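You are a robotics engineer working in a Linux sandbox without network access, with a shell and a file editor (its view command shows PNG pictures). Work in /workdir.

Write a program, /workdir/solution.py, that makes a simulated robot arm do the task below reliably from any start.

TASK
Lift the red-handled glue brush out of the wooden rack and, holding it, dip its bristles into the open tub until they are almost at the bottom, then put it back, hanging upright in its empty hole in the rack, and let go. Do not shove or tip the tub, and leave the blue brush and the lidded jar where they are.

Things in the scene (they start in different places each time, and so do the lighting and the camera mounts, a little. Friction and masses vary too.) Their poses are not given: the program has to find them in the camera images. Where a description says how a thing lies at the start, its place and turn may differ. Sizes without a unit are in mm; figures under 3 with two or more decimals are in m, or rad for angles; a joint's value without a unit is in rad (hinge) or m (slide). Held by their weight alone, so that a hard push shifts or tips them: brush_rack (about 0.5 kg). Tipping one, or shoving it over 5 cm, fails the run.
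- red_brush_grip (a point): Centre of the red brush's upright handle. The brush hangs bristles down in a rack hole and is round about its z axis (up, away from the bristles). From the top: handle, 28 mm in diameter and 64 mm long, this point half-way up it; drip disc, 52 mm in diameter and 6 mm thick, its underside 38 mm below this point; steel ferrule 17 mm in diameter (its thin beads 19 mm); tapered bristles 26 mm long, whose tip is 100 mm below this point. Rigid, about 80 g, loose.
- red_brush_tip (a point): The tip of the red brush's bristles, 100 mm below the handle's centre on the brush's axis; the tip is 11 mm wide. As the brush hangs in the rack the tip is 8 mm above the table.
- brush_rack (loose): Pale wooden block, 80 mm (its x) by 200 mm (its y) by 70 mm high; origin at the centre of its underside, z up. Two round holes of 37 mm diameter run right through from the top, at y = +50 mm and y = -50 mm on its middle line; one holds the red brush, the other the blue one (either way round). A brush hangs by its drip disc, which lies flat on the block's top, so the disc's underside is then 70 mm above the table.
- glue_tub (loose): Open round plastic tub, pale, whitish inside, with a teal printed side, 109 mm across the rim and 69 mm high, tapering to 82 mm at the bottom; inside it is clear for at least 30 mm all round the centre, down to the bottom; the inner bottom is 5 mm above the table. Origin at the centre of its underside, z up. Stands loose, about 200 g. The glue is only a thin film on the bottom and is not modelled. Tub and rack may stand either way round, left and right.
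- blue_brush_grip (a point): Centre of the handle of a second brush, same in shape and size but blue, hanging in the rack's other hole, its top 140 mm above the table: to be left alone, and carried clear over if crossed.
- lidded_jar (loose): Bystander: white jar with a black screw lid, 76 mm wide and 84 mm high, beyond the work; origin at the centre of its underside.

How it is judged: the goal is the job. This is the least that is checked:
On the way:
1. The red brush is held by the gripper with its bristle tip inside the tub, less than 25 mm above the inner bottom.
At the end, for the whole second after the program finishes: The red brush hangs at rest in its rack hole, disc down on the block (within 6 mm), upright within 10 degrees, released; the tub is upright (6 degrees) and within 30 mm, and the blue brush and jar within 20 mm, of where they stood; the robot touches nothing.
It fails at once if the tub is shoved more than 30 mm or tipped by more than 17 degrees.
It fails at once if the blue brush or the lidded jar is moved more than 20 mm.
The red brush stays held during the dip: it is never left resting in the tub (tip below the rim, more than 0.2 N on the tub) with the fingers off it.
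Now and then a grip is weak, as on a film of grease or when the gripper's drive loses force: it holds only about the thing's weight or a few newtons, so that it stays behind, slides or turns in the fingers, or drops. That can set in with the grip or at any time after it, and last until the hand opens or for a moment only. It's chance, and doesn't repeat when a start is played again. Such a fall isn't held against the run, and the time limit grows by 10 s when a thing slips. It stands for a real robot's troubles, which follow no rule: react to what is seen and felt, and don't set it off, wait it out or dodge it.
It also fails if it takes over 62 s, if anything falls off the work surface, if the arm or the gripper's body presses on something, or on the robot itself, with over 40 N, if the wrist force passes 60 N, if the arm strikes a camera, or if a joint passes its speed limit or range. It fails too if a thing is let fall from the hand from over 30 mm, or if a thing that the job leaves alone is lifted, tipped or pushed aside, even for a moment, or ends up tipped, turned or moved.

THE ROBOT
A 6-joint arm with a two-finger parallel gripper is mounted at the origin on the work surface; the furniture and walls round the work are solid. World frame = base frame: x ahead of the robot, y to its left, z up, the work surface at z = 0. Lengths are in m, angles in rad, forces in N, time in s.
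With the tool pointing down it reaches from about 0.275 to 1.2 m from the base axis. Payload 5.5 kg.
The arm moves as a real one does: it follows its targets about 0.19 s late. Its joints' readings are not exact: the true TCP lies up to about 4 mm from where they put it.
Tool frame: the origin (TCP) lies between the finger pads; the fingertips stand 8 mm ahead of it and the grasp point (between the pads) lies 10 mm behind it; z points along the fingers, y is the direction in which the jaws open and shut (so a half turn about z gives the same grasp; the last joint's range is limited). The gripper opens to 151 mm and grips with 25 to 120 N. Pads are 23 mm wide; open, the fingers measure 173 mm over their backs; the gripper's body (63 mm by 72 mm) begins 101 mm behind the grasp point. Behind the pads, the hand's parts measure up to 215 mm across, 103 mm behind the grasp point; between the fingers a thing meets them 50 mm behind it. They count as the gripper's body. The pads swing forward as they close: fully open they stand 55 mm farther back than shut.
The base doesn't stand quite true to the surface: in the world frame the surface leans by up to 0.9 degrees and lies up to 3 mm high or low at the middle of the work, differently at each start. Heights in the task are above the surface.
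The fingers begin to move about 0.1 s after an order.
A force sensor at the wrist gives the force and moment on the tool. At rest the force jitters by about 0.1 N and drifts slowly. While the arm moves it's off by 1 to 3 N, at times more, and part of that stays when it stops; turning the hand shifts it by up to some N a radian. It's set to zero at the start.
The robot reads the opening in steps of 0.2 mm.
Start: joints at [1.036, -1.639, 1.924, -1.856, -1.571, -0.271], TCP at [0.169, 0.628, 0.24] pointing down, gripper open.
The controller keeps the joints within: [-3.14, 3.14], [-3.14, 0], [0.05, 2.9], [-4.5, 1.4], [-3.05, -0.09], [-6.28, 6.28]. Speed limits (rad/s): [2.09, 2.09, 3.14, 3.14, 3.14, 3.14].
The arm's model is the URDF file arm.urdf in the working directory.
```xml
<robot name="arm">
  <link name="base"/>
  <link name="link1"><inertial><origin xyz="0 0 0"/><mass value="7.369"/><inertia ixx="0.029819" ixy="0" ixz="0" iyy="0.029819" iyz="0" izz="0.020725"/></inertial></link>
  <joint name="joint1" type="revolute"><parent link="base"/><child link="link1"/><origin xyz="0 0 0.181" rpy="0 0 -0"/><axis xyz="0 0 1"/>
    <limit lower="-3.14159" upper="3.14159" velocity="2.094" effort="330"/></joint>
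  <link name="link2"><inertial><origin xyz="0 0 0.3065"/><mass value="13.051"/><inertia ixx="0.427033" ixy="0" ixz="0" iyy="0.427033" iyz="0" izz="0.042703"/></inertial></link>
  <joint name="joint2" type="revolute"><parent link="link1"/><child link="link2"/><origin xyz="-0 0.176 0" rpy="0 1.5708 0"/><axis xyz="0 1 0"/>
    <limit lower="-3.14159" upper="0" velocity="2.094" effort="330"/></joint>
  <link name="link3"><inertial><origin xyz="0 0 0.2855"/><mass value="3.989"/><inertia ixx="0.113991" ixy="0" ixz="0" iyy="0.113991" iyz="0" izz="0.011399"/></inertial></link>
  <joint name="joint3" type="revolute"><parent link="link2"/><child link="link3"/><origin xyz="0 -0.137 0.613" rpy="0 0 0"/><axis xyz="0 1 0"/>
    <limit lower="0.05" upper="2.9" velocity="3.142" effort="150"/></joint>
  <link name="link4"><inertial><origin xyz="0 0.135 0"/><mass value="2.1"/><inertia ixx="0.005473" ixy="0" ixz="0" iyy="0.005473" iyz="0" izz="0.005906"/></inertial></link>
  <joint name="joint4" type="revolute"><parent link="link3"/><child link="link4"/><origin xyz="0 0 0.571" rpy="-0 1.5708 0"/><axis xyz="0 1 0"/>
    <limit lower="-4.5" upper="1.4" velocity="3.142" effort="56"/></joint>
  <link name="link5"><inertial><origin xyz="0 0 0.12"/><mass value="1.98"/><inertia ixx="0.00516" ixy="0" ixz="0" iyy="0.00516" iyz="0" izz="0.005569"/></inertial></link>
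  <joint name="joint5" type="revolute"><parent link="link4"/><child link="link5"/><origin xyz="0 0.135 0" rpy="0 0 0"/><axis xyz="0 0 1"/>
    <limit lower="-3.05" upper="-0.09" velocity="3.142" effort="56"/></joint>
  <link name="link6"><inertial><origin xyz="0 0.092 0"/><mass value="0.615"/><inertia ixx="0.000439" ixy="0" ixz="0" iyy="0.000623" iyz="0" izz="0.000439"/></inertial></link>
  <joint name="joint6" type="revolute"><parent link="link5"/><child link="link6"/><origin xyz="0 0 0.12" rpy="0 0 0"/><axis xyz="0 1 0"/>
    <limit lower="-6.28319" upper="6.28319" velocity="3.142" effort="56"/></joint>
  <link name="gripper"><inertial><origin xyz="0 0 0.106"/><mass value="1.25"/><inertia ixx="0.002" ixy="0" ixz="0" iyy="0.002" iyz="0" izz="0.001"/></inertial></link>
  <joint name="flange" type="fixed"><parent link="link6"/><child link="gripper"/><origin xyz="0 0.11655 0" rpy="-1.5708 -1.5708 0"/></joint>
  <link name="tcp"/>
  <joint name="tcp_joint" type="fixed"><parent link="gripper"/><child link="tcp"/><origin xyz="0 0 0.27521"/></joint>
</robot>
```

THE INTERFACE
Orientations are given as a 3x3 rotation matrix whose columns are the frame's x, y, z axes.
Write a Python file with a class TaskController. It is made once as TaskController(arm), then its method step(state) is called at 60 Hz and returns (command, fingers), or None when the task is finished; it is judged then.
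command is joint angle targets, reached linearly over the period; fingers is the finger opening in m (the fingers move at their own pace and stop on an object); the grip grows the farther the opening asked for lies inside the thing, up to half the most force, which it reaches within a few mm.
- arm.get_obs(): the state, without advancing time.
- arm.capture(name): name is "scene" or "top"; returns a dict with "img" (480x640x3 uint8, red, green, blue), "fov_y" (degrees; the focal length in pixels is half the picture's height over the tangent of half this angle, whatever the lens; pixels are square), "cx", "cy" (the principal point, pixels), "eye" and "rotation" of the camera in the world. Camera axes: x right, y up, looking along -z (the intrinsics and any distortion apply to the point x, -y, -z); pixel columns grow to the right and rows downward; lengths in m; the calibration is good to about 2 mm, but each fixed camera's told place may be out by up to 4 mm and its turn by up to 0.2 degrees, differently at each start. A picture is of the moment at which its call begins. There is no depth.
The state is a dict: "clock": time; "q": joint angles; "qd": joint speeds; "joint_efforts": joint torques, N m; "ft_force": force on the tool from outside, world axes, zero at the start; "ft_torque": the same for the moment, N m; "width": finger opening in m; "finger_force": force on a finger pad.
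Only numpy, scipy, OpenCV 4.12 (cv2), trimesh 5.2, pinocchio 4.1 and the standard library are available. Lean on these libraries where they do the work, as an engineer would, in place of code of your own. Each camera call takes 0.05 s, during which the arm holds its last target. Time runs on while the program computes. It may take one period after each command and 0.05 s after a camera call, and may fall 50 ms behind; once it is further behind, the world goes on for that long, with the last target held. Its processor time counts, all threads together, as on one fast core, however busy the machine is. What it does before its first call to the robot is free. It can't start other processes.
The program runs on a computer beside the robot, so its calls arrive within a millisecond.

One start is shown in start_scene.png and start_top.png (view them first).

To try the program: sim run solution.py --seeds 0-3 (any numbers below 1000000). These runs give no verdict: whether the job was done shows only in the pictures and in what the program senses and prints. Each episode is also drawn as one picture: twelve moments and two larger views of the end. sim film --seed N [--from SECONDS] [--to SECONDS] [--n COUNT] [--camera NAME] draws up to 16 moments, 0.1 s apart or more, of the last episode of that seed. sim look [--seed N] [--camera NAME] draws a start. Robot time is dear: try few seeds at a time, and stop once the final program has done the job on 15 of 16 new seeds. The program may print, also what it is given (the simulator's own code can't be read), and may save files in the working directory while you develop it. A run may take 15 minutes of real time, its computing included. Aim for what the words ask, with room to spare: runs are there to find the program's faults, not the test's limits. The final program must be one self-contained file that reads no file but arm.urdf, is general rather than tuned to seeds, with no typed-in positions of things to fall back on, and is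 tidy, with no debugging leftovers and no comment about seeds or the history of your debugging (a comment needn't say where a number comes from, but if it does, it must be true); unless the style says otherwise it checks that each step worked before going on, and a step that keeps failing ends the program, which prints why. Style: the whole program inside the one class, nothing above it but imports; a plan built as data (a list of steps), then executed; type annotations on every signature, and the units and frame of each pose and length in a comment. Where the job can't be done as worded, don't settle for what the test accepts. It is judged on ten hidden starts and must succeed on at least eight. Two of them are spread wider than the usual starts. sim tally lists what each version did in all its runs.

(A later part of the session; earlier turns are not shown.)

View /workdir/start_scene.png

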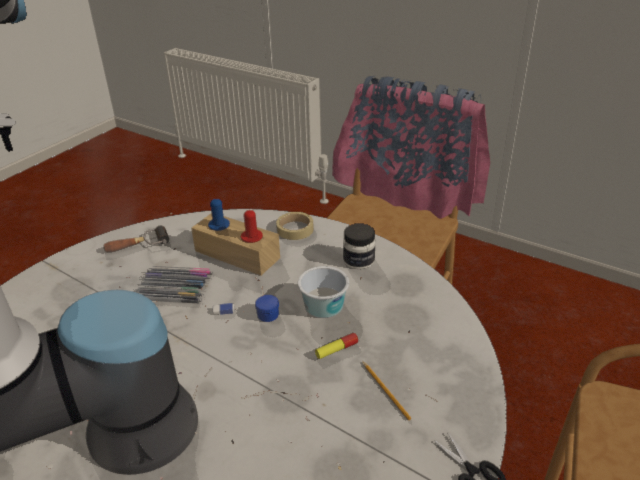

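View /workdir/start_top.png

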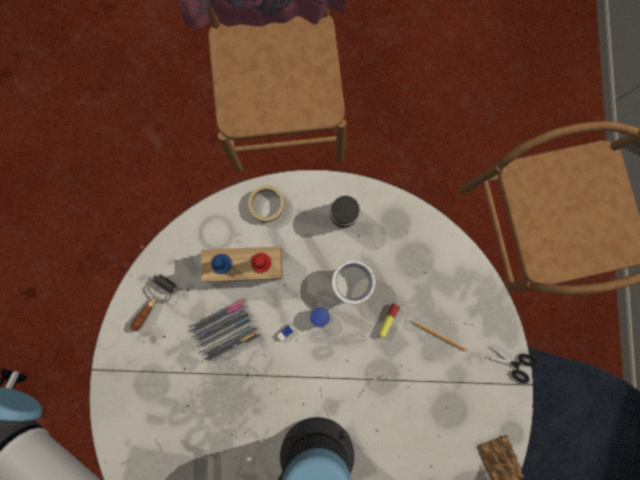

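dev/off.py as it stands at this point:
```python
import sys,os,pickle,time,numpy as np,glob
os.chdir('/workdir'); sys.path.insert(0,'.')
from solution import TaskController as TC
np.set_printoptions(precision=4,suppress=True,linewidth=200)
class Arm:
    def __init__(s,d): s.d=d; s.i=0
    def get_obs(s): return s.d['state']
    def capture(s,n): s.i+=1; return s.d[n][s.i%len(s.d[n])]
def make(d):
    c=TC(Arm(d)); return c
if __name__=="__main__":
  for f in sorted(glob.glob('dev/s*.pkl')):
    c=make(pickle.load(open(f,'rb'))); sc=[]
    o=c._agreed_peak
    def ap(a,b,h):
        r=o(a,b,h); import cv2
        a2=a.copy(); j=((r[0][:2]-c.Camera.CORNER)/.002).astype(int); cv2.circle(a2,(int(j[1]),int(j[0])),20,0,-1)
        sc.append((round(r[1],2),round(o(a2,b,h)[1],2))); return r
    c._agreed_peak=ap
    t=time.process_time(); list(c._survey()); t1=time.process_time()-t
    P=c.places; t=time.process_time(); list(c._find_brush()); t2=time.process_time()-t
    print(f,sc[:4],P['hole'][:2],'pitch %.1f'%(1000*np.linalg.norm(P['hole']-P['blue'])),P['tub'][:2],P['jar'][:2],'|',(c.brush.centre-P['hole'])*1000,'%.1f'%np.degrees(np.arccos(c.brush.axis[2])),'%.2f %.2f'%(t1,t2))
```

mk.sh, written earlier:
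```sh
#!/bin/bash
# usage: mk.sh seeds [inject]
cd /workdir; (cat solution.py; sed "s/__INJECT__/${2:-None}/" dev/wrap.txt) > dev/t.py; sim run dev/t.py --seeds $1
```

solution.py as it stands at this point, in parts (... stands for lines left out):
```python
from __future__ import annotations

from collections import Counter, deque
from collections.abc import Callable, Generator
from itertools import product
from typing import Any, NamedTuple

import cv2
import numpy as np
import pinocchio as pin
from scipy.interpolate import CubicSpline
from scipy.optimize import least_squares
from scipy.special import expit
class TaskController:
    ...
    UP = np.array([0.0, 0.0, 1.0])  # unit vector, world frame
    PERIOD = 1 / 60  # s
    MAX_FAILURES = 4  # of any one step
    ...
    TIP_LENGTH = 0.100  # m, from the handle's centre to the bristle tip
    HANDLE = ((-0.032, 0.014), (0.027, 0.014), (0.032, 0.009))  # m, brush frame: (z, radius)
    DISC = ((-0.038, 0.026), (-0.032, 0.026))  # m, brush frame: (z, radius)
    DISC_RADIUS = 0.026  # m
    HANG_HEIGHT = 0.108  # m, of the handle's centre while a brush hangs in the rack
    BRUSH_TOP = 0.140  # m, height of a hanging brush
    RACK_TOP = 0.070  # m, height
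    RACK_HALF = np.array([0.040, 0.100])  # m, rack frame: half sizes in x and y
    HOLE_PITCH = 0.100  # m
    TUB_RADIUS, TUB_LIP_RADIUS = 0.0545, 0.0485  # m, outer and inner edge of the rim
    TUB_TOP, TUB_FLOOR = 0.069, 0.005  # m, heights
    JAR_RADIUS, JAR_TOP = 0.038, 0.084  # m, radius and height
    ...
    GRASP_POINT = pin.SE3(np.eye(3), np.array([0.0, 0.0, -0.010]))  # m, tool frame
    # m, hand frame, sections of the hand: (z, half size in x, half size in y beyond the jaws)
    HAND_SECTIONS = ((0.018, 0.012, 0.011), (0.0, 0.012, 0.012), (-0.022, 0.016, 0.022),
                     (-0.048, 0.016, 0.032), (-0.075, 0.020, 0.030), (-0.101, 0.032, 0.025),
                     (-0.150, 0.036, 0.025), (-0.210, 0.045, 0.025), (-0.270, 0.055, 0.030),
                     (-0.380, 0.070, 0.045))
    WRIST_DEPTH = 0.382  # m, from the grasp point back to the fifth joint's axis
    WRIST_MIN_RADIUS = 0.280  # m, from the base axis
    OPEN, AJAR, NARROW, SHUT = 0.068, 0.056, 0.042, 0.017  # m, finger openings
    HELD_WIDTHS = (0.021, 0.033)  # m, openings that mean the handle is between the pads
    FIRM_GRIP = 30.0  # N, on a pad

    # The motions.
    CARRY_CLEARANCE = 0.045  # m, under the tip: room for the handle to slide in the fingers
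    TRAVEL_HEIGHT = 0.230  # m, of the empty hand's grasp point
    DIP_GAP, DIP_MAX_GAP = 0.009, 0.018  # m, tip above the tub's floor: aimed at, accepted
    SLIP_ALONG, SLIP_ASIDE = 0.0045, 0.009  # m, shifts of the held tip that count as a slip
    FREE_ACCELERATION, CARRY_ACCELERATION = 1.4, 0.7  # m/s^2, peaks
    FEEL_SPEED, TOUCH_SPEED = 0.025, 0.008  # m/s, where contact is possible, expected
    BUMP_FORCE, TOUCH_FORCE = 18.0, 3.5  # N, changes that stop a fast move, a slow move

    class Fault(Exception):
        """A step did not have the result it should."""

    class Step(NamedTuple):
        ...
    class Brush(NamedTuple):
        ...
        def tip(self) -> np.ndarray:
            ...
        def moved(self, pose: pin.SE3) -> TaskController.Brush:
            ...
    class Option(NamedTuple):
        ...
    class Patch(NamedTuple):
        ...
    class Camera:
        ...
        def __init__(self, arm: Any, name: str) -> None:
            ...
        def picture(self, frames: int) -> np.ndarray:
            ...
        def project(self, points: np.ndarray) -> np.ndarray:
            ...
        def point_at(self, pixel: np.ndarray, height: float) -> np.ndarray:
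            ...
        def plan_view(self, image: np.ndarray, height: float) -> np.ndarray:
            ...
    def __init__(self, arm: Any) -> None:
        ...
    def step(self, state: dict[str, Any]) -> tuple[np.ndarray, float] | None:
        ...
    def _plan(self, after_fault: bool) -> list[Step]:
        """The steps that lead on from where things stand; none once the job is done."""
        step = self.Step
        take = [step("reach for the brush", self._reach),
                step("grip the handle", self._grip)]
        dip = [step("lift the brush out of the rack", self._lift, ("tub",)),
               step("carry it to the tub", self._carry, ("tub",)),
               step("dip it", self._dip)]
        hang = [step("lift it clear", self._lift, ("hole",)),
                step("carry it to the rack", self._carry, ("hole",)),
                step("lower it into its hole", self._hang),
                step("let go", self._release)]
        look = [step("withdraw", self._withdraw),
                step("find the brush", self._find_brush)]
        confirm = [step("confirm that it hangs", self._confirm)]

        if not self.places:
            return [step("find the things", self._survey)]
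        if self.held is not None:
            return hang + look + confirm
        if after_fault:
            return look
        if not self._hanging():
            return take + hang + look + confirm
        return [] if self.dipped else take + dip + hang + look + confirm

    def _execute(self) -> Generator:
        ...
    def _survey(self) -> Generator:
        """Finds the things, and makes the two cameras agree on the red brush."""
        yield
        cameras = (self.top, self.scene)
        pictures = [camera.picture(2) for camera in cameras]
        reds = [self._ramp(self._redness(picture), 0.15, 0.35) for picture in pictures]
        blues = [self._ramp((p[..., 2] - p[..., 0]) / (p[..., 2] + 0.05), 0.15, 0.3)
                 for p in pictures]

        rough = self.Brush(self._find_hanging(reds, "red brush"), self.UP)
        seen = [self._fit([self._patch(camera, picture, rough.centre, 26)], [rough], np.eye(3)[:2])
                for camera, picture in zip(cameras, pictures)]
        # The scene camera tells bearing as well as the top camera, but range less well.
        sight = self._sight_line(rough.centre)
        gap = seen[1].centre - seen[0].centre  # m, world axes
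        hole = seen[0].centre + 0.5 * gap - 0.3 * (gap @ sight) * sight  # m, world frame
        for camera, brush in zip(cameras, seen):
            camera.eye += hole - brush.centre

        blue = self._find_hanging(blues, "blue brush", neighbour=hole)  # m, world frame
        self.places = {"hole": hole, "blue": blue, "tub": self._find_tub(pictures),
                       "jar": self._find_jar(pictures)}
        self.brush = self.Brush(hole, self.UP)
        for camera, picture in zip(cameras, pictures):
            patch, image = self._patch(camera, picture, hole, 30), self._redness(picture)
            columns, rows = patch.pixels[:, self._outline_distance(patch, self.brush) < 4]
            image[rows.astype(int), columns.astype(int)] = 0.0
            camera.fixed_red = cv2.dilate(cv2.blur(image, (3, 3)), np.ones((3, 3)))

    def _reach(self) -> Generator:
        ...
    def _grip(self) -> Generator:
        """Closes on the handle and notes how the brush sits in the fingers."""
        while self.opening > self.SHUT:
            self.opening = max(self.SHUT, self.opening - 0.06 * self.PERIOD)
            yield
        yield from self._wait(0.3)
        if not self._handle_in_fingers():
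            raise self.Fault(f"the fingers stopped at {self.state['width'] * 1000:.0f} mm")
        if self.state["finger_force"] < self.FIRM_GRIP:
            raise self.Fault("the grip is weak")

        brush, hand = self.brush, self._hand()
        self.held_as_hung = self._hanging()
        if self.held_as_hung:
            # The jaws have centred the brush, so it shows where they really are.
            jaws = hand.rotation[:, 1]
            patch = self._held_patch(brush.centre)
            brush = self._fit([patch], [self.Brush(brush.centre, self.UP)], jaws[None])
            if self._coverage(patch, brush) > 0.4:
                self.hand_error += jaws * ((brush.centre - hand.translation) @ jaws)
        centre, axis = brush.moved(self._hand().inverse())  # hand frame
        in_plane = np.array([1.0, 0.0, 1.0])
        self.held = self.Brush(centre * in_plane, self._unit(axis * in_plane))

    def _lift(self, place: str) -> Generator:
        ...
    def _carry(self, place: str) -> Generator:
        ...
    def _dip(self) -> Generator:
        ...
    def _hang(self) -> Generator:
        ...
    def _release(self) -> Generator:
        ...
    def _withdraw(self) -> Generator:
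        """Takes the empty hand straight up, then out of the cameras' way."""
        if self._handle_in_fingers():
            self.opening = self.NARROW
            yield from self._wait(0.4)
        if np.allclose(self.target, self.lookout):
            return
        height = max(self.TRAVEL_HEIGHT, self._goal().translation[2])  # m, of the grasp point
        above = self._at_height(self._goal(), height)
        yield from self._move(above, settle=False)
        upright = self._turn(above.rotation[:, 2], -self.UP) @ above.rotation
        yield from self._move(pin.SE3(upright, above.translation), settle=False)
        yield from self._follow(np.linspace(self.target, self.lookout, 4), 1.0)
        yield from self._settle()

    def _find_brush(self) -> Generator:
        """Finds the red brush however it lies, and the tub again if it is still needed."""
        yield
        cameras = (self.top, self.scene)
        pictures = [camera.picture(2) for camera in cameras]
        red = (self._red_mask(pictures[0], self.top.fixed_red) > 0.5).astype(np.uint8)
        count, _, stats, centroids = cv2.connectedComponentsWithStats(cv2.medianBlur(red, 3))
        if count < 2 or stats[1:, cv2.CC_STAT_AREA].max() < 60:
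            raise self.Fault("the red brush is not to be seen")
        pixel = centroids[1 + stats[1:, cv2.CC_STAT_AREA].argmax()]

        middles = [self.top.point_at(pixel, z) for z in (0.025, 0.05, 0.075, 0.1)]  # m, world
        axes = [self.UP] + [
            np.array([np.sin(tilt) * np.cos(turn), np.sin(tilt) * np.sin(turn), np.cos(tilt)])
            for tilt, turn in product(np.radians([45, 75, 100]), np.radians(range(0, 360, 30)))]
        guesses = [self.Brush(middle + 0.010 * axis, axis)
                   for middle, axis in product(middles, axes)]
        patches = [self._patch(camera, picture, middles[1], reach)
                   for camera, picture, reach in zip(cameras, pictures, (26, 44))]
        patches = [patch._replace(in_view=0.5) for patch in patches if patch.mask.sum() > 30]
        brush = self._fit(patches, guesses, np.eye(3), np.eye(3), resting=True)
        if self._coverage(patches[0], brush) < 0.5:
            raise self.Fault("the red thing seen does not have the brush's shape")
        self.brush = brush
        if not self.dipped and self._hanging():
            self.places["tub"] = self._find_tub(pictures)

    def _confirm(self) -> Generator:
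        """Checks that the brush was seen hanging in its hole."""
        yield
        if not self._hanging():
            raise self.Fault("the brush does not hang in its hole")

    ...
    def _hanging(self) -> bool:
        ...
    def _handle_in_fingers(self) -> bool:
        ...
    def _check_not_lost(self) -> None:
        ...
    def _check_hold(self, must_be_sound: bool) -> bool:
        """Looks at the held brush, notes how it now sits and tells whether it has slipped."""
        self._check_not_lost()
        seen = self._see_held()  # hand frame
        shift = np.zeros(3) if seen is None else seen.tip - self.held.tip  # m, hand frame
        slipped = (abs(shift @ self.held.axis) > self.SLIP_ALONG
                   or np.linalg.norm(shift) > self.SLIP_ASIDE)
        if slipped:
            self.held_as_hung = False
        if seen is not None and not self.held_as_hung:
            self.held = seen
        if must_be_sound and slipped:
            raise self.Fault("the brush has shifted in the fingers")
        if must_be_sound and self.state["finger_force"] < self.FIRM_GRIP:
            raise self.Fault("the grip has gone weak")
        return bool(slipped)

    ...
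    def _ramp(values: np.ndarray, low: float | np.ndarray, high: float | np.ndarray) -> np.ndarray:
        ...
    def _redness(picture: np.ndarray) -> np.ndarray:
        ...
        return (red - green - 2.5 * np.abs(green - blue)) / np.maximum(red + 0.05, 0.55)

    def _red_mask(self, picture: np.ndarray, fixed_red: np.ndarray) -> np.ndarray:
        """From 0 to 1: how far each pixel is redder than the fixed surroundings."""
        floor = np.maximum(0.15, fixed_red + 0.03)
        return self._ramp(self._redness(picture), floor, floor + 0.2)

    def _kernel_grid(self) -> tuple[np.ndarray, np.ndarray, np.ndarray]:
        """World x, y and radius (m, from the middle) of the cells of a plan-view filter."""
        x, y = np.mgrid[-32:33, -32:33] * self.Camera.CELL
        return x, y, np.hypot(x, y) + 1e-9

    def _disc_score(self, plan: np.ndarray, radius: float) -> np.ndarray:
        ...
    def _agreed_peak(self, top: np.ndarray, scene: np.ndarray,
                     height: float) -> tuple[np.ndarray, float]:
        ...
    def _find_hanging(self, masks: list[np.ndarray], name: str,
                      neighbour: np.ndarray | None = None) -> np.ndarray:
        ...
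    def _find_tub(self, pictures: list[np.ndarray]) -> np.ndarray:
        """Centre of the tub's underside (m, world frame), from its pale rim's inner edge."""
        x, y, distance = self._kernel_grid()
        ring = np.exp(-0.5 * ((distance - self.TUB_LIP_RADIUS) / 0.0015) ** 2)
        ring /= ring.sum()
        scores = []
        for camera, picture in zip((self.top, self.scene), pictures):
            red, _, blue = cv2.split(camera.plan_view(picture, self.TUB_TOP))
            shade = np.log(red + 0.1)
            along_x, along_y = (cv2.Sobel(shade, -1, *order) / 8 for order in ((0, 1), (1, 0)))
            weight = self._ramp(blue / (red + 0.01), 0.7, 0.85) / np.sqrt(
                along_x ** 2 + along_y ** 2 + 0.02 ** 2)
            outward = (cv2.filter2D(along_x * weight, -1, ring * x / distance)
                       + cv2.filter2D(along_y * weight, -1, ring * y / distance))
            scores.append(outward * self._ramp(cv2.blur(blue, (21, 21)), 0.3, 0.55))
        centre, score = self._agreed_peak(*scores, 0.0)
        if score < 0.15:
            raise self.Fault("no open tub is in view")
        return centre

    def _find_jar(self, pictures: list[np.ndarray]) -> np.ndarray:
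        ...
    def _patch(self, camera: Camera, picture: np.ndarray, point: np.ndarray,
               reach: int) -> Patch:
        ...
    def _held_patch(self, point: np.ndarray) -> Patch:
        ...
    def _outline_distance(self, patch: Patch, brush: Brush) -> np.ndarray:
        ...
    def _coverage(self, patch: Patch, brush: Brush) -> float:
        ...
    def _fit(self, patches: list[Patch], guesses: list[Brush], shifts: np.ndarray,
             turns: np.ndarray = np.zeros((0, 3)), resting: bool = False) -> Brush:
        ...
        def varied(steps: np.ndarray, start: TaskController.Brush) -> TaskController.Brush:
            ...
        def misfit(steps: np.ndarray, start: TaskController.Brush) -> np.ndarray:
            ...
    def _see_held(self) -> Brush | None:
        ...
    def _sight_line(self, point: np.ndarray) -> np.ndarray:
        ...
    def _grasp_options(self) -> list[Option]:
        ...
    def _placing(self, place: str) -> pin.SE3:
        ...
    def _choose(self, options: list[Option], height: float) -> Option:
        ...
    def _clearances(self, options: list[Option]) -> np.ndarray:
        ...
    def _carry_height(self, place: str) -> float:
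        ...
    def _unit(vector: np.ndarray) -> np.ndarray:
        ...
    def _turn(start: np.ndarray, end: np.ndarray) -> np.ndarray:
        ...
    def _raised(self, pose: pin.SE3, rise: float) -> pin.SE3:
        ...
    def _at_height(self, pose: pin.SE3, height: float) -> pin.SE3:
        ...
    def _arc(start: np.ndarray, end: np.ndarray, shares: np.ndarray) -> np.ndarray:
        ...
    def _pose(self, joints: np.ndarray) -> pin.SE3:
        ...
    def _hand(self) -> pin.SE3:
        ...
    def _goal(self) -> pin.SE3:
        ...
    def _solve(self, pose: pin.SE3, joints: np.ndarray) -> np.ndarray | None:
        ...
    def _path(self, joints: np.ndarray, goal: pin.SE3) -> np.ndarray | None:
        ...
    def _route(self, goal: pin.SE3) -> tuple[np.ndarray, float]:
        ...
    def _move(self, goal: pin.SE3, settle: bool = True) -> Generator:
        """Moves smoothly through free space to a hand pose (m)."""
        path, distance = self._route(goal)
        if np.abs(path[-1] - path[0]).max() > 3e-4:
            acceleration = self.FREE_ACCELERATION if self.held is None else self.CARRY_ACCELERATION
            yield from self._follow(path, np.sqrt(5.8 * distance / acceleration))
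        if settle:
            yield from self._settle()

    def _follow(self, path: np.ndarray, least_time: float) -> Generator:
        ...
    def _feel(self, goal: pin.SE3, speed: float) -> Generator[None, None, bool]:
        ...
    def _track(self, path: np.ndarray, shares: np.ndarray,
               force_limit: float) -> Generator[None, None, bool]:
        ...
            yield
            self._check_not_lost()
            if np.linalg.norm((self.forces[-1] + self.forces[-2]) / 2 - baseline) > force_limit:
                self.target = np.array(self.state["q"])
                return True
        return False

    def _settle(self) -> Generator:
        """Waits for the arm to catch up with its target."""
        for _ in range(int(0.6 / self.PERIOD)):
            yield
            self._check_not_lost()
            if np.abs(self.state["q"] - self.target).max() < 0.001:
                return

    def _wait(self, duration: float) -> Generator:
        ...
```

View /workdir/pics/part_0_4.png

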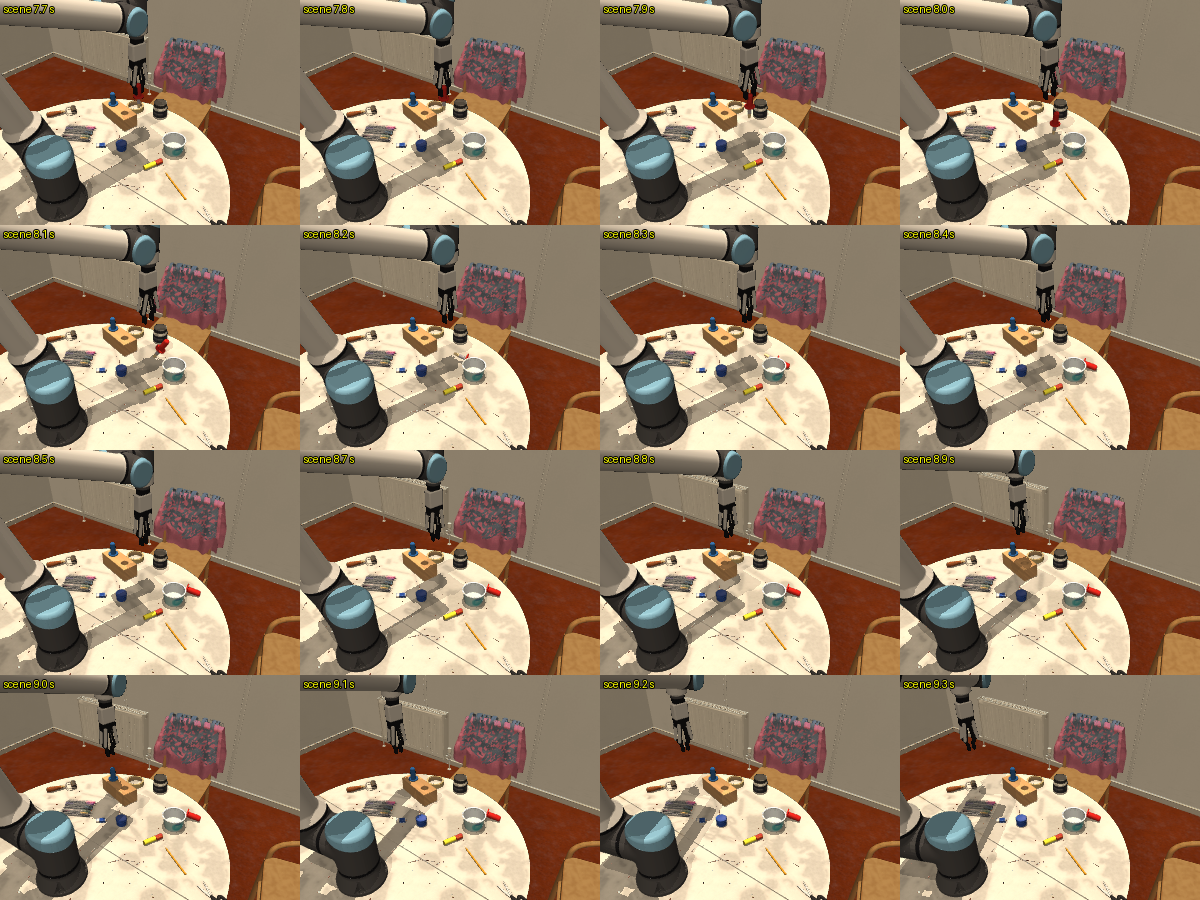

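```bash
cd /workdir; python3 - <<'E'
s=open('solution.py').read()
def rep(a,b):
    global s
    assert s.count(a)==1,(s.count(a),a)
    s=s.replace(a,b)
rep("from itertools import product","from contextlib import suppress\nfrom itertools import product")
rep("0.068, 0.056, 0.042, 0.017","0.068, 0.056, 0.042, 0.013")
rep("HELD_WIDTHS = (0.021, 0.033)","HELD_WIDTHS = (0.019, 0.033)")
rep("    FEEL_SPEED, TOUCH","    CARRY_SPEED = 0.25  # m/s, peak: a brush that drops should not tumble far\n    FEEL_SPEED, TOUCH")
rep('''            acceleration = self.FREE_ACCELERATION if self.held is None else self.CARRY_ACCELERATION
            yield from self._follow(path, np.sqrt(5.8 * distance / acceleration))
''','''            if self.held is None:
                duration = np.sqrt(5.8 * distance / self.FREE_ACCELERATION)  # s
            else:
                duration = max(np.sqrt(5.8 * distance / self.CARRY_ACCELERATION),
                               1.875 * distance / self.CARRY_SPEED)
            yield from self._follow(path, duration)
''')
rep('''        if not self._hanging():
            return take + hang + look + confirm
        return [] if self.dipped else take + dip + hang + look + confirm
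''','''        if not self.dipped:
            return take + dip + hang + look + confirm
        return [] if self._hanging() else take + hang + look + confirm
''')
rep('step("lift the brush out of the rack"','step("lift the brush out"')
rep('''        while self.opening > self.SHUT:
            self.opening = max(self.SHUT, self.opening - 0.06 * self.PERIOD)
            yield
        yield from self._wait(0.3)
        if not self._handle_in_fingers():
            raise self.Fault(f"the fingers stopped at {self.state['width'] * 1000:.0f} mm")
        if self.state["finger_force"] < self.FIRM_GRIP:
            raise self.Fault("the grip is weak")
''','''        yield from self._close()
        if self._handle_in_fingers() and self.state["finger_force"] < self.FIRM_GRIP:
            print(f"{self.state['clock']:.1f} s: the grip is weak, gripping again")
            self.opening = self.AJAR
            yield from self._wait(0.5)
            yield from self._close()
        if not self._handle_in_fingers():
            raise self.Fault(f"the fingers stopped at {self.state['width'] * 1000:.0f} mm")
        if self.state["finger_force"] < self.FIRM_GRIP:
            raise self.Fault("the grip is weak")
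''')
rep('''    def _settle(self)''','''    def _close(self) -> Generator:
        """Shuts the fingers gently: their pads swing forward and press the brush down."""
        while self.opening > self.SHUT:
            self.opening = max(self.SHUT, self.opening - 0.07 * self.PERIOD)
            yield
        yield from self._wait(0.2)

    def _settle(self)''')
rep('''            self.opening = self.NARROW
            yield from self._wait(0.4)
''','''            self.opening = self.NARROW
        yield from self._wait(0.3)
''')
rep('''        yield
        cameras = (self.top, self.scene)
        pictures = [camera.picture(2) for camera in cameras]
        red = (self._red_mask(pictures[0], self.top.fixed_red) > 0.5).astype(np.uint8)
        count, _, stats, centroids = cv2.connectedComponentsWithStats(cv2.medianBlur(red, 3))
        if count < 2 or stats[1:, cv2.CC_STAT_AREA].max() < 60:
            raise self.Fault("the red brush is not to be seen")
        pixel = centroids[1 + stats[1:, cv2.CC_STAT_AREA].argmax()]

''','''        pixel = self._red_blob()
        for _ in range(12):  # a fallen brush may still be rolling
            yield from self._wait(0.2)
            before, pixel = pixel, self._red_blob()
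            if np.linalg.norm(pixel - before) < 0.4:
                break

        cameras = (self.top, self.scene)
        pictures = [camera.picture(2) for camera in cameras]
''')
rep('''        if not self.dipped and self._hanging():
            self.places["tub"] = self._find_tub(pictures)
''','''        with suppress(self.Fault):  # a falling brush may have nudged the tub, or may hide it
            tub = self._find_tub(pictures)  # m, world frame
            if np.linalg.norm(tub - self.places["tub"]) < 0.03:
                self.places["tub"] = tub
''')
rep('"""Finds the red brush however it lies, and the tub again if it is still needed."""','"""Finds the red brush, however it lies, and the tub."""')
rep('''    def _kernel_grid(''','''    def _red_blob(self) -> np.ndarray:
        """The pixel at the middle of the brush's red in a new picture from the top camera."""
        red = (self._red_mask(self.top.picture(1), self.top.fixed_red) > 0.5).astype(np.uint8)
        count, _, stats, centroids = cv2.connectedComponentsWithStats(cv2.medianBlur(red, 3))
        if count < 2 or stats[1:, cv2.CC_STAT_AREA].max() < 60:
            raise self.Fault("the red brush is not to be seen")
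        return centroids[1 + stats[1:, cv2.CC_STAT_AREA].argmax()]

    def _kernel_grid(''')
rep('''        slipped = (abs(shift @ self.held.axis) > self.SLIP_ALONG
                   or np.linalg.norm(shift) > self.SLIP_ASIDE)
''','''        doubt = 1.0 if self.held_as_hung else 1.7  # other grips are known less well
        slipped = (abs(shift @ self.held.axis) > doubt * self.SLIP_ALONG
                   or np.linalg.norm(shift) > doubt * self.SLIP_ASIDE)
''')
rep('''        ring = np.exp(-0.5 * ((distance - self.TUB_LIP_RADIUS) / 0.0015) ** 2)
        ring /= ring.sum()
''','''        inner, outer = (np.exp(-0.5 * ((distance - radius) / 0.0015) ** 2)
                        for radius in (self.TUB_LIP_RADIUS, self.TUB_RADIUS + 0.001))
        ring = inner / inner.sum() - 0.6 * outer / outer.sum()
''')
rep("from its pale rim's inner edge","from the edges of its pale rim")
rep("if score < 0.15:","if score < 0.2:")
open('solution.py','w').write(s)
E
OMP_NUM_THREADS=1 python3 dev/off.py | cut -c1-150
```

```text
dev/s0.pkl [(0.85, 0.0), (0.87, 0.0), (1.33, 0.11), (0.52, 0.04)] [0.5066 0.0831] pitch 100.8 [ 0.528 -0.15 ] [ 0.662 -0.056] | [ 0.8096  0.5456 -0.73
dev/s1.pkl [(0.82, 0.01), (0.88, 0.0), (0.81, 0.11), (0.63, 0.05)] [ 0.5635 -0.1817] pitch 102.1 [0.53  0.278] [ 0.654 -0.048] | [ 1.7384  0.765  -1.3
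dev/s10.pkl [(0.78, 0.01), (0.84, 0.0), (1.27, 0.11), (0.38, 0.02)] [0.478  0.0194] pitch 100.1 [ 0.466 -0.124] [ 0.638 -0.024] | [ 1.0999  0.6139 -0.
dev/s11.pkl [(0.87, 0.0), (0.87, 0.0), (1.58, 0.13), (0.65, 0.06)] [0.4467 0.1346] pitch 101.7 [ 0.43 -0.15] [ 0.618 -0.028] | [ 1.4425  1.3233 -1.323
dev/s2.pkl [(0.86, 0.0), (0.87, 0.0), (1.28, 0.1), (0.48, 0.11)] [0.5001 0.1647] pitch 101.2 [ 0.602 -0.09 ] [0.522 0.026] | [ 1.1268  0.9244 -1.0027]
dev/s3.pkl [(0.86, 0.0), (0.89, 0.0), (0.9, 0.11), (0.57, 0.05)] [ 0.4656 -0.0334] pitch 97.0 [0.514 0.22 ] [ 0.662 -0.02 ] | [-0.0717  0.1078 -0.373 
dev/s4.pkl [(0.85, 0.01), (0.87, 0.0), (0.59, 0.1), (0.45, 0.06)] [0.511  0.0975] pitch 98.3 [ 0.47  -0.214] [ 0.664 -0.016] | [ 1.2796  1.0919 -1.190
dev/s5.pkl [(0.83, 0.01), (0.87, 0.0), (0.65, 0.08), (0.43, 0.07)] [ 0.5756 -0.1656] pitch 97.7 [0.446 0.12 ] [ 0.638 -0.03 ] | [ 1.4495  0.4801 -1.12
dev/s6.pkl [(0.78, 0.01), (0.76, 0.0), (0.87, 0.09), (0.33, 0.06)] [ 0.5159 -0.0147] pitch 96.8 [ 0.446 -0.144] [0.638 0.008] | [ 1.1793  0.8101 -1.08
dev/s7.pkl [(0.9, 0.01), (0.89, 0.0), (0.8, 0.1), (0.5, 0.06)] [0.4928 0.0378] pitch 99.6 [0.512 0.172] [ 0.616 -0.034] | [ 1.3472  1.0258 -1.1004] 2.
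dev/s8.pkl [(0.86, 0.01), (0.85, 0.0), (0.49, 0.08), (0.39, 0.05)] [0.5126 0.2144] pitch 97.9 [ 0.456 -0.238] [ 0.624 -0.02 ] | [ 0.5197  0.5106 -0.59
dev/s9.pkl [(0.88, 0.0), (0.88, 0.0), (0.77, 0.11), (0.52, 0.06)] [ 0.5827 -0.2057] pitch 95.9 [0.45 0.13] [ 0.658 -0.036] | [ 0.8133  0.3819 -0.7899]
```

```bash
cd /workdir; dev/mk.sh 5 "('dip',1,0.7,0.031,0.4)"; dev/mk.sh 6 "('carry it to the rack',1,0.8,0.031,0.4)"; dev/mk.sh 7 "('carry it to the tub',1,0.5,0.029,0.075)"
```

```text
seed 5: ran (54.08 s, 0.91 s of it while the program computed)
  peaks (forces smoothed over 0.04 s; joint_speed as a share of its limit): {'wrist_N': 30.67, 'joint_speed': 0.61}
  printed:
      0.1-  0.1 find the things    p[169.5 627.5 250. ] w150.8 f0 F0 brush [ 575.6 -165.5  108. ] axis [  0.   0. 100.] {'hole': array([ 575.6, -165.5,  108. ]), 'blue': array([ 560., -262.,  108.]), 'tub': array([446., 120.,   0.]), 'jar': array([638., -30.,   0.])}
      0.1-  4.8 reach for the brus p[ 575.6 -165.6  108.2] w68.0 f0 F5  feel:False,0.2
      4.8-  5.8 grip the handle    p[ 575.5 -165.7  108.5] w24.7 f60 F9 err [-0.5  0.1 -0. ] held [0.2 0.  0.5] [  -0.    0. -100.] z [   0.1   -0.1 -100. ]
      5.8-  7.2 lift the brush out p[ 575.1 -165.4  229.2] w24.7 f60 F7  see:[2.1 0.  0.1]
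      7.2-  9.9 carry it to the tu p[446.3 119.5 229.5] w24.7 f60 F2  see:[ 2.1 -0.   1.5]
    INJECT 10.6
      9.9- 11.9 dip it             p[447.6 119.7 126.4] w23.5 f60 F34  feel:True,11.4
    11.9 s: 'dip it' failed: the hand bumped into something
     11.9- 13.2 lift it clear      p[447.6 119.6 229.1] w23.3 f61 F2  see:[ 1.9  0.  19.1]
     13.2- 15.8 carry it to the ra p[ 574.7 -167.8  229.4] w23.3 f61 F2  see:[-0.  -0.  -0.5]
     15.8- 21.4 lower it into its  p[ 574.8 -168.3  126.5] w23.3 f61 F6  see:[1.1 0.  0.3] feel:False,0.1 feel:True,5.0 see:[-0.1 -0.  -0.5]
     21.4- 21.9 let go             p[ 574.8 -168.2  126.5] w56.1 f0 F6 
     21.9- 25.8 withdraw           p[169.5 627.5 250. ] w56.1 f0 F5 
     25.8- 26.0 find the brush     p[169.  627.7 250. ] w56.1 f0 F0 brush [ 573.8 -167.   107. ] axis [  2.2  -0.3 100. ]
     26.0- 26.7 confirm that it ha p[169.  627.7 250. ] w56.1 f0 F0 
     26.7- 31.1 reach for the brus p[ 573.8 -166.9  107.2] w68.0 f0 F5  feel:False,0.2
     31.1- 32.0 grip the handle    p[ 575.  -167.5  107.5] w24.7 f60 F9 err [ 0.3 -0.1  0. ] held [0.2 0.  0.5] [  -0.    0. -100.] z [   0.1   -0.1 -100. ]
     32.0- 33.5 lift the brush out p[ 574.6 -167.2  229. ] w24.7 f60 F7  see:[ 4.1  0.  -0.4]
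     33.5- 36.1 carry it to the tu p[446.3 119.4 229.4] w24.7 f60 F2  see:[ 2.7 -0.   1.5]
     36.1- 38.2 dip it             p[445.8 119.8 114.6] w24.7 f60 F2  feel:False,0.1 see:[1.1 0.  0.1]
     38.2- 39.6 lift it clear      p[446.  119.8 229.1] w24.7 f60 F2  see:[ 3.2 -0.   1.4]
     39.6- 42.3 carry it to the ra p[ 575.4 -165.   229.4] w24.7 f60 F2  see:[ 2.9 -0.  -0.1]
     42.3- 47.5 lower it into its  p[ 575.7 -165.8  107.5] w24.7 f61 F9  see:[ 2.6 -0.  -0.1] feel:False,0.1 feel:True,5.0 see:[ 3.5 -0.  -0.6]
     47.5- 48.0 let go             p[ 575.6 -165.8  107.5] w56.1 f0 F8 
     48.0- 51.9 withdraw           p[170.2 627.3 250. ] w56.1 f0 F4 
     51.9- 52.1 find the brush     p[169.8 627.4 250. ] w56.1 f0 F0 brush [ 576.  -165.7  107. ] axis [  2.3  -0.4 100. ]
     52.1- 52.7 confirm that it ha p[169.8 627.5 250.1] w56.1 f0 F0 
    52.7 s: the brush has been dipped and hangs in its hole
    key 0.41027
seed 5 drawn, picture: /workdir/pics/film_21_5.png
1 run
seed 6: ran (23.92 s, 2.25 s of it while the program computed)
  peaks (forces smoothed over 0.04 s; joint_speed as a share of its limit): {'wrist_N': 8.92, 'joint_speed': 0.6}
  printed:
      0.1-  0.1 find the things    p[169.5 627.5 250. ] w150.8 f0 F0 brush [515.9 -14.7 108. ] axis [  0.   0. 100.] {'hole': array([515.9, -14.7, 108. ]), 'blue': array([520.,  82., 108.]), 'tub': array([ 446., -144.,    0.]), 'jar': array([638.,   8.,   0.])}
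      0.1-  4.5 reach for the brus p[515.8 -14.7 108.3] w68.0 f0 F4  feel:False,0.3
    5.5 s: the grip is weak, gripping again
      4.5-  6.8 grip the handle    p[518.9 -15.5 108.4] w24.9 f59 F10 err [ 2.6 -0.7  0. ] held [-0.  -0.   0.4] [  -0.    0. -100.] z [   0.1   -0.  -100. ]
      6.8-  8.3 lift the brush out p[518.5 -15.4 229.1] w24.9 f60 F7  see:[ 1.2 -0.  -0.7]
      8.3-  9.8 carry it to the tu p[ 446.2 -143.7  229.4] w24.9 f60 F2  see:[-0.6  0.   0.3]
      9.8- 11.9 dip it             p[ 445.9 -143.9  114.6] w24.9 f60 F2  feel:False,0.1 see:[-1.9 -0.   0.5]
     11.9- 13.4 lift it clear      p[ 446. -144.  229.] w24.9 f60 F2  see:[-0.6 -0.   0. ]
    INJECT 14.1667
     13.4- 14.8 carry it to the ra p[515.2 -16.4 229.5] w16.7 f0 F2 
    14.8 s: 'carry it to the rack' failed: the brush slipped out of the fingers
     14.8- 17.6 withdraw           p[172.6 626.6 250.1] w13.0 f0 F4 
     17.6- 17.8 find the brush     p[172.2 626.8 250. ] w13.0 f0 F0 brush [614.2  51.2  26.7] axis [-81.5 -44.5 -37.1]
     17.8- 17.8 reach for the brus p[172.2 626.8 250. ] w13.0 f0 F0 
    17.8 s: 'reach for the brush' failed: there is no clear pose for the hand within reach
     17.8- 18.9 withdraw           p[172.2 626.8 250. ] w13.0 f0 F0 
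     18.9- 19.2 find the brush     p[172.2 626.8 250. ] w13.0 f0 F0 brush [614.3  51.3  26.5] axis [-81.4 -44.2 -37.6]
     19.2- 19.2 reach for the brus p[172.2 626.8 250. ] w13.0 f0 F0 
    19.2 s: 'reach for the brush' failed: there is no clear pose for the hand within reach
     19.2- 20.2 withdraw           p[172.2 626.8 250. ] w13.0 f0 F0 
     20.2- 20.5 find the brush     p[172.2 626.8 250. ] w13.0 f0 F0 brush [614.2  51.2  26.7] axis [-81.6 -44.2 -37.4]
     20.5- 20.5 reach for the brus p[172.2 626.8 250. ] w13.0 f0 F0 
    20.5 s: 'reach for the brush' failed: there is no clear pose for the hand within reach
     20.5- 21.6 withdraw           p[172.1 626.8 250. ] w13.0 f0 F0 
     21.6- 21.8 find the brush     p[172.2 626.8 250. ] w13.0 f0 F0 brush [614.3  51.2  26.6] axis [-81.6 -44.2 -37.2]
     21.8- 21.8 reach for the brus p[172.2 626.8 250. ] w13.0 f0 F0 
    21.8 s: 'reach for the brush' failed: there is no clear pose for the hand within reach
    Giving up: 'reach for the brush' keeps failing: there is no clear pose for the hand within reach
    key 0.43375
seed 6 drawn, picture: /workdir/pics/film_22_6.png
1 run
seed 7: ran (47.25 s, 0.92 s of it while the program computed)
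  peaks (forces smoothed over 0.04 s; joint_speed as a share of its limit): {'wrist_N': 8.11, 'joint_speed': 0.6}
  printed:
      0.1-  0.1 find the things    p[169.5 627.5 250. ] w150.8 f0 F0 brush [492.8  37.7 108. ] axis [  0.   0. 100.] {'hole': array([492.8,  37.7, 108. ]), 'blue': array([474., -60., 108.]), 'tub': array([512., 172.,   0.]), 'jar': array([616., -34.,   0.])}
      0.1-  4.4 reach for the brus p[492.7  37.8 108.2] w68.0 f0 F4  feel:False,0.2
      4.4-  5.4 grip the handle    p[494.9  37.1 108.5] w24.9 f60 F10 err [ 1.7 -0.5  0. ] held [0.  0.  0.5] [  -0.    0. -100.] z [   0.1   -0.  -100. ]
      5.4-  6.8 lift the brush out p[494.5  37.3 229. ] w24.9 f60 F6  see:[-0.4  0.  -1.1]
    INJECT 7.35
      6.8-  8.3 carry it to the tu p[511.9 171.5 229.4] w22.1 f63 F2  see:[-5.3 -0.  29.5]
    8.3 s: 'carry it to the tub' failed: the brush has shifted in the fingers
      8.3-  9.3 lift it clear      p[512.  171.9 258.6] w22.1 f63 F2  see:[0.1 0.  0.2]
      9.3- 10.8 carry it to the ra p[492.1  35.5 259. ] w22.1 f63 F2  see:[ 2.6 -0.   1.2]
     10.8- 16.7 lower it into its  p[492.4  36.  140.4] w22.1 f64 F4  see:[-2.5 -0.  -0.3] feel:False,0.1 feel:True,7.3 see:[-0.5 -0.  -0. ]
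     16.7- 17.3 let go             p[492.4  36.  140.5] w56.1 f0 F5 
     17.3- 20.7 withdraw           p[171.7 626.9 250. ] w56.1 f0 F4 
     20.7- 20.9 find the brush     p[171.2 627.1 250. ] w56.1 f0 F0 brush [495.6  40.3 106.7] axis [ 5.6  4.  99.8]
     20.9- 21.6 confirm that it ha p[171.2 627.1 250. ] w56.1 f0 F0 
     21.6- 25.6 reach for the brus p[495.6  40.3 107. ] w68.0 f0 F4  feel:False,0.2
    26.6 s: the grip is weak, gripping again
     25.6- 27.9 grip the handle    p[497.5  39.8 107.2] w24.9 f60 F11 err [ 3.2 -0.8  0. ] held [-0.  -0.   0.5] [  -0.    0. -100.] z [   0.1   -0.  -100. ]
     27.9- 29.4 lift the brush out p[497.1  39.9 229. ] w24.9 f60 F6  see:[-1.  -0.  -0.8]
     29.4- 30.8 carry it to the tu p[511.9 171.6 229.4] w24.9 f60 F2  see:[-1.7 -0.  -0.7]
     30.8- 32.9 dip it             p[511.9 172.  114.6] w24.9 f60 F2  feel:False,0.2 see:[-2.6 -0.  -0.5]
     32.9- 34.4 lift it clear      p[512. 172. 229.] w24.9 f60 F3  see:[-1.4  0.  -0.8]
     34.4- 35.9 carry it to the ra p[492.9  38.1 229.4] w24.9 f60 F2  see:[-0.7 -0.  -0.7]
     35.9- 41.1 lower it into its  p[492.9  37.7 107.1] w24.9 f61 F8  see:[-3.7 -0.  -0.1] feel:False,0.2 feel:True,4.7 see:[-2.4 -0.   0.1]
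     41.1- 41.6 let go             p[492.7  37.8 107.1] w56.1 f0 F8 
     41.6- 45.0 withdraw           p[173.1 626.5 250. ] w56.1 f0 F4 
     45.0- 45.2 find the brush     p[172.7 626.7 250. ] w56.1 f0 F0 brush [493.   37.1 107. ] axis [ 4.2  2.8 99.9]
     45.2- 45.9 confirm that it ha p[172.7 626.7 250. ] w56.1 f0 F0 
    45.9 s: the brush has been dipped and hangs in its hole
    key 0.42635
seed 7 drawn, picture: /workdir/pics/film_23_7.png
1 run
```

View /workdir/pics/film_22_6.png

```bash
cd /workdir; cat > dev/tr.py <<'E'
import pickle,numpy as np,sys
log,_=pickle.load(open(f'dev/r_{sys.argv[1]}.pkl','rb'))
for l in [l for l in log if float(sys.argv[2])<l['clock']<float(sys.argv[3])][::int(sys.argv[4])]:
    print('%.2f'%l['clock'],l['name'][:10],np.round(l['p']*1000,1),np.round(l['ft_force'],1),np.round(l['ft_torque'],2),round(l['width']*1000,1),round(l['finger_force'],2))
E
python3 dev/tr.py 0.43375 5.1 5.7 3; echo; python3 dev/tr.py 0.42635 26.2 26.8 3; echo;  python3 dev/tr.py 0.41027 10.7 12 3; python3 - <<'E'
import pickle,cv2,numpy as np
log,sh=pickle.load(open('dev/r_0.43375.pkl','rb'))
a=[c for t,n,c in sh if n=='top'][-1]['img'][160:300,230:400,::-1]; b=[c for t,n,c in sh if n=='scene'][-1]['img'][180:320,220:390,::-1]
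cv2.imwrite('dev/m.png',cv2.resize(np.hstack([a,b]),None,fx=4,fy=4,interpolation=cv2.INTER_CUBIC))
E
```

View /workdir/dev/m.png

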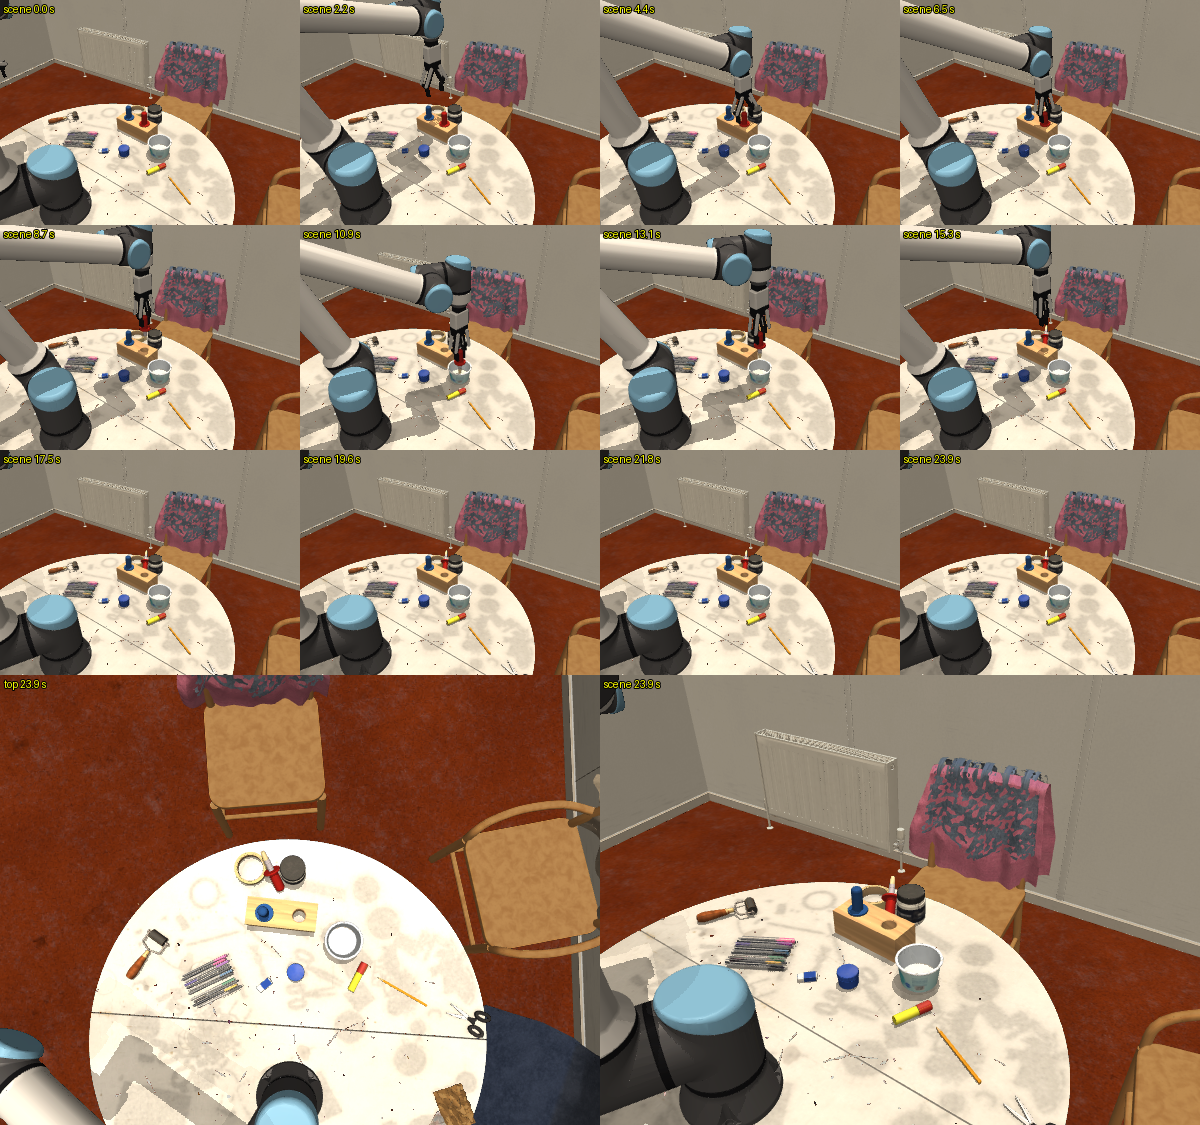

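```text
5.12 grip the h [515.8 -14.7 108. ] [-0.3 -0.1  0.1] [ 0.    0.01 -0.01] 34.7 0.0
5.17 grip the h [515.8 -14.7 108. ] [ 0.2 -0.2  0. ] [-0.03 -0.09 -0.02] 31.1 0.0
5.22 grip the h [515.9 -14.7 108. ] [ 0.3 -0.3  0.7] [-0.05 -0.08 -0.02] 27.8 0.68
5.27 grip the h [516.1 -14.8 108.3] [-1.9  0.3  9.6] [ 0.36  0.9  -0.01] 25.3 47.54
5.32 grip the h [516.3 -14.8 108.5] [-1.1  0.2  6.9] [ 0.18  0.47 -0.01] 24.9 59.45
5.37 grip the h [516.3 -14.8 108.4] [-1.2  0.2  7.2] [ 0.19  0.47 -0.01] 24.9 59.5
5.42 grip the h [516.3 -14.9 108.5] [ 0.4 -0.5  3.6] [-0.14 -0.27 -0.01] 24.9 59.84
5.47 grip the h [516.3 -14.9 108.4] [ 0.3 -0.3  4.8] [-0.09 -0.09 -0.  ] 24.9 59.93
5.52 grip the h [516.  -14.8 108.2] [-0.2  0.1  0.6] [ 0.02  0.05 -0.01] 26.7 10.15
5.57 grip the h [515.9 -14.7 108.1] [ 0.  -0.3  0.8] [-0.05 -0.1  -0.01] 26.9 6.23
5.62 grip the h [515.9 -14.8 108.1] [ 0.2 -0.2  0.9] [-0.05 -0.1  -0.  ] 27.1 5.48
5.67 grip the h [515.9 -14.7 108.1] [-0.2 -0.1  0.3] [0.02 0.02 0.  ] 30.8 0.0

26.21 grip the h [495.6  40.3 106.8] [-0.1 -0.1  0.2] [0.02 0.02 0.01] 32.4 0.0
26.26 grip the h [495.6  40.3 106.7] [ 0.3 -0.3  0.1] [-0.   -0.07 -0.  ] 28.8 0.0
26.31 grip the h [495.8  40.2 106.9] [-0.3  0.   5.9] [ 0.07  0.31 -0.  ] 26.0 29.7
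26.36 grip the h [496.   40.1 107.2] [-0.5  0.2  5.9] [ 0.09  0.22 -0.01] 24.9 59.58
26.41 grip the h [496.   40.2 107.2] [-0.7  0.2  6.2] [0.08 0.3  0.  ] 24.9 59.59
26.46 grip the h [496.   40.1 107.2] [-0.4  0.2  6.1] [ 0.08  0.3  -0.01] 24.9 59.59
26.51 grip the h [496.1  40.1 107.2] [ 0.1 -0.   4.7] [ 0.01 -0.03 -0.01] 24.9 60.26
26.56 grip the h [496.   40.2 107.1] [ 0.4 -0.  -0.1] [ 0.03 -0.05  0.01] 26.0 31.37
26.61 grip the h [495.8  40.2 106.9] [ 0.1 -0.1  0.4] [ 0.   -0.02  0.01] 26.9 6.15
26.66 grip the h [495.7  40.2 106.8] [ 0.3 -0.3  0.6] [-0.01 -0.07 -0.  ] 27.1 4.05
26.71 grip the h [495.7  40.3 106.8] [-0.  -0.1  0.1] [ 0.01 -0.   -0.  ] 28.5 0.0
26.76 grip the h [495.6  40.3 106.7] [ 0.  -0.1 -0. ] [0.03 0.02 0.  ] 36.1 0.0

10.72 dip it [446.3 119.8 160.7] [ 0.4  0.1 -1.4] [-0.    0.01  0.02] 26.3 20.76
10.77 dip it [446.2 119.8 152.9] [ 1.   0.4 -1. ] [0.   0.01 0.01] 30.8 0.0
10.82 dip it [446.1 119.8 145.7] [ 0.6  0.4 -1. ] [-0.01 -0.02  0.01] 31.0 0.0
10.87 dip it [446.1 119.8 139.8] [ 0.4 -0.4 -1.1] [-0.03 -0.04  0.01] 31.0 0.0
10.92 dip it [446.  119.8 134.9] [ 0.1 -0.1 -0.1] [-0.01 -0.04  0.01] 31.0 0.0
10.97 dip it [445.9 119.8 131.2] [ 0.2  0.2 -0.4] [ 0.01  0.01 -0.  ] 31.0 0.0
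11.02 dip it [445.8 119.8 128.6] [-0.  -0.2 -0.2] [-0.    0.01  0.01] 31.0 0.0
11.07 dip it [445.8 119.9 127.1] [ 0.5  0.2 -0.2] [0.01 0.   0.01] 31.0 0.0
11.12 dip it [445.8 119.9 126. ] [ 0.5 -0.1 -0.2] [ 0.01 -0.02  0.01] 29.5 0.01
11.17 dip it [446.3 119.8 125.9] [-4.2  1.6 25.9] [0.75 2.58 0.02] 23.7 60.36
11.22 dip it [447.  119.7 126.2] [-1.4 -0.1 17.1] [0.11 0.86 0.02] 23.5 59.69
11.27 dip it [447.1 119.7 126.1] [-2.3  0.3 19.5] [0.21 1.25 0.02] 23.5 60.11
11.32 dip it [447.2 119.7 126.1] [-2.6  0.4 20.7] [0.27 1.46 0.01] 23.5 60.32
11.37 dip it [447.3 119.7 126.1] [-2.9  0.3 21.2] [0.31 1.59 0.01] 23.5 60.43
11.42 dip it [447.3 119.7 126.1] [-3.   0.5 21.8] [0.33 1.65 0.02] 23.5 60.51
11.47 dip it [447.3 119.7 126.1] [-3.2  0.5 22. ] [0.34 1.71 0.02] 23.5 60.55
11.52 dip it [447.3 119.7 126. ] [-3.2  0.5 22. ] [0.35 1.72 0.02] 23.5 60.58
11.57 dip it [447.4 119.7 126.1] [-3.2  0.5 22.1] [0.34 1.74 0.01] 23.5 60.59
11.62 dip it [447.3 119.7 126. ] [-3.2  0.5 22.5] [0.35 1.77 0.01] 23.5 60.63
11.67 dip it [447.4 119.7 126. ] [-3.9  0.7 26.9] [0.42 2.1  0.03] 23.5 61.31
11.72 dip it [447.7 119.7 125.8] [-5.5  0.8 33.2] [0.62 2.82 0.02] 23.5 62.47
11.77 dip it [447.8 119.7 126. ] [-5.7  1.1 24.4] [0.64 2.84 0.02] 23.5 61.45
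11.82 dip it [447.9 119.7 126.2] [-3.4  0.2 14.6] [0.3  1.66 0.  ] 23.5 59.74
11.87 lift it cl [447.6 119.7 126.4] [-1.1 -0.3  5. ] [0.03 0.57 0.01] 23.5 60.12
11.92 lift it cl [447.4 119.7 126.8] [-0.2 -0.3 -0.5] [0.02 0.06 0.  ] 23.3 60.53
11.97 lift it cl [447.4 119.7 126.9] [ 0.1 -0.1 -0.6] [ 0.    0.01 -0.  ] 23.3 60.55
```

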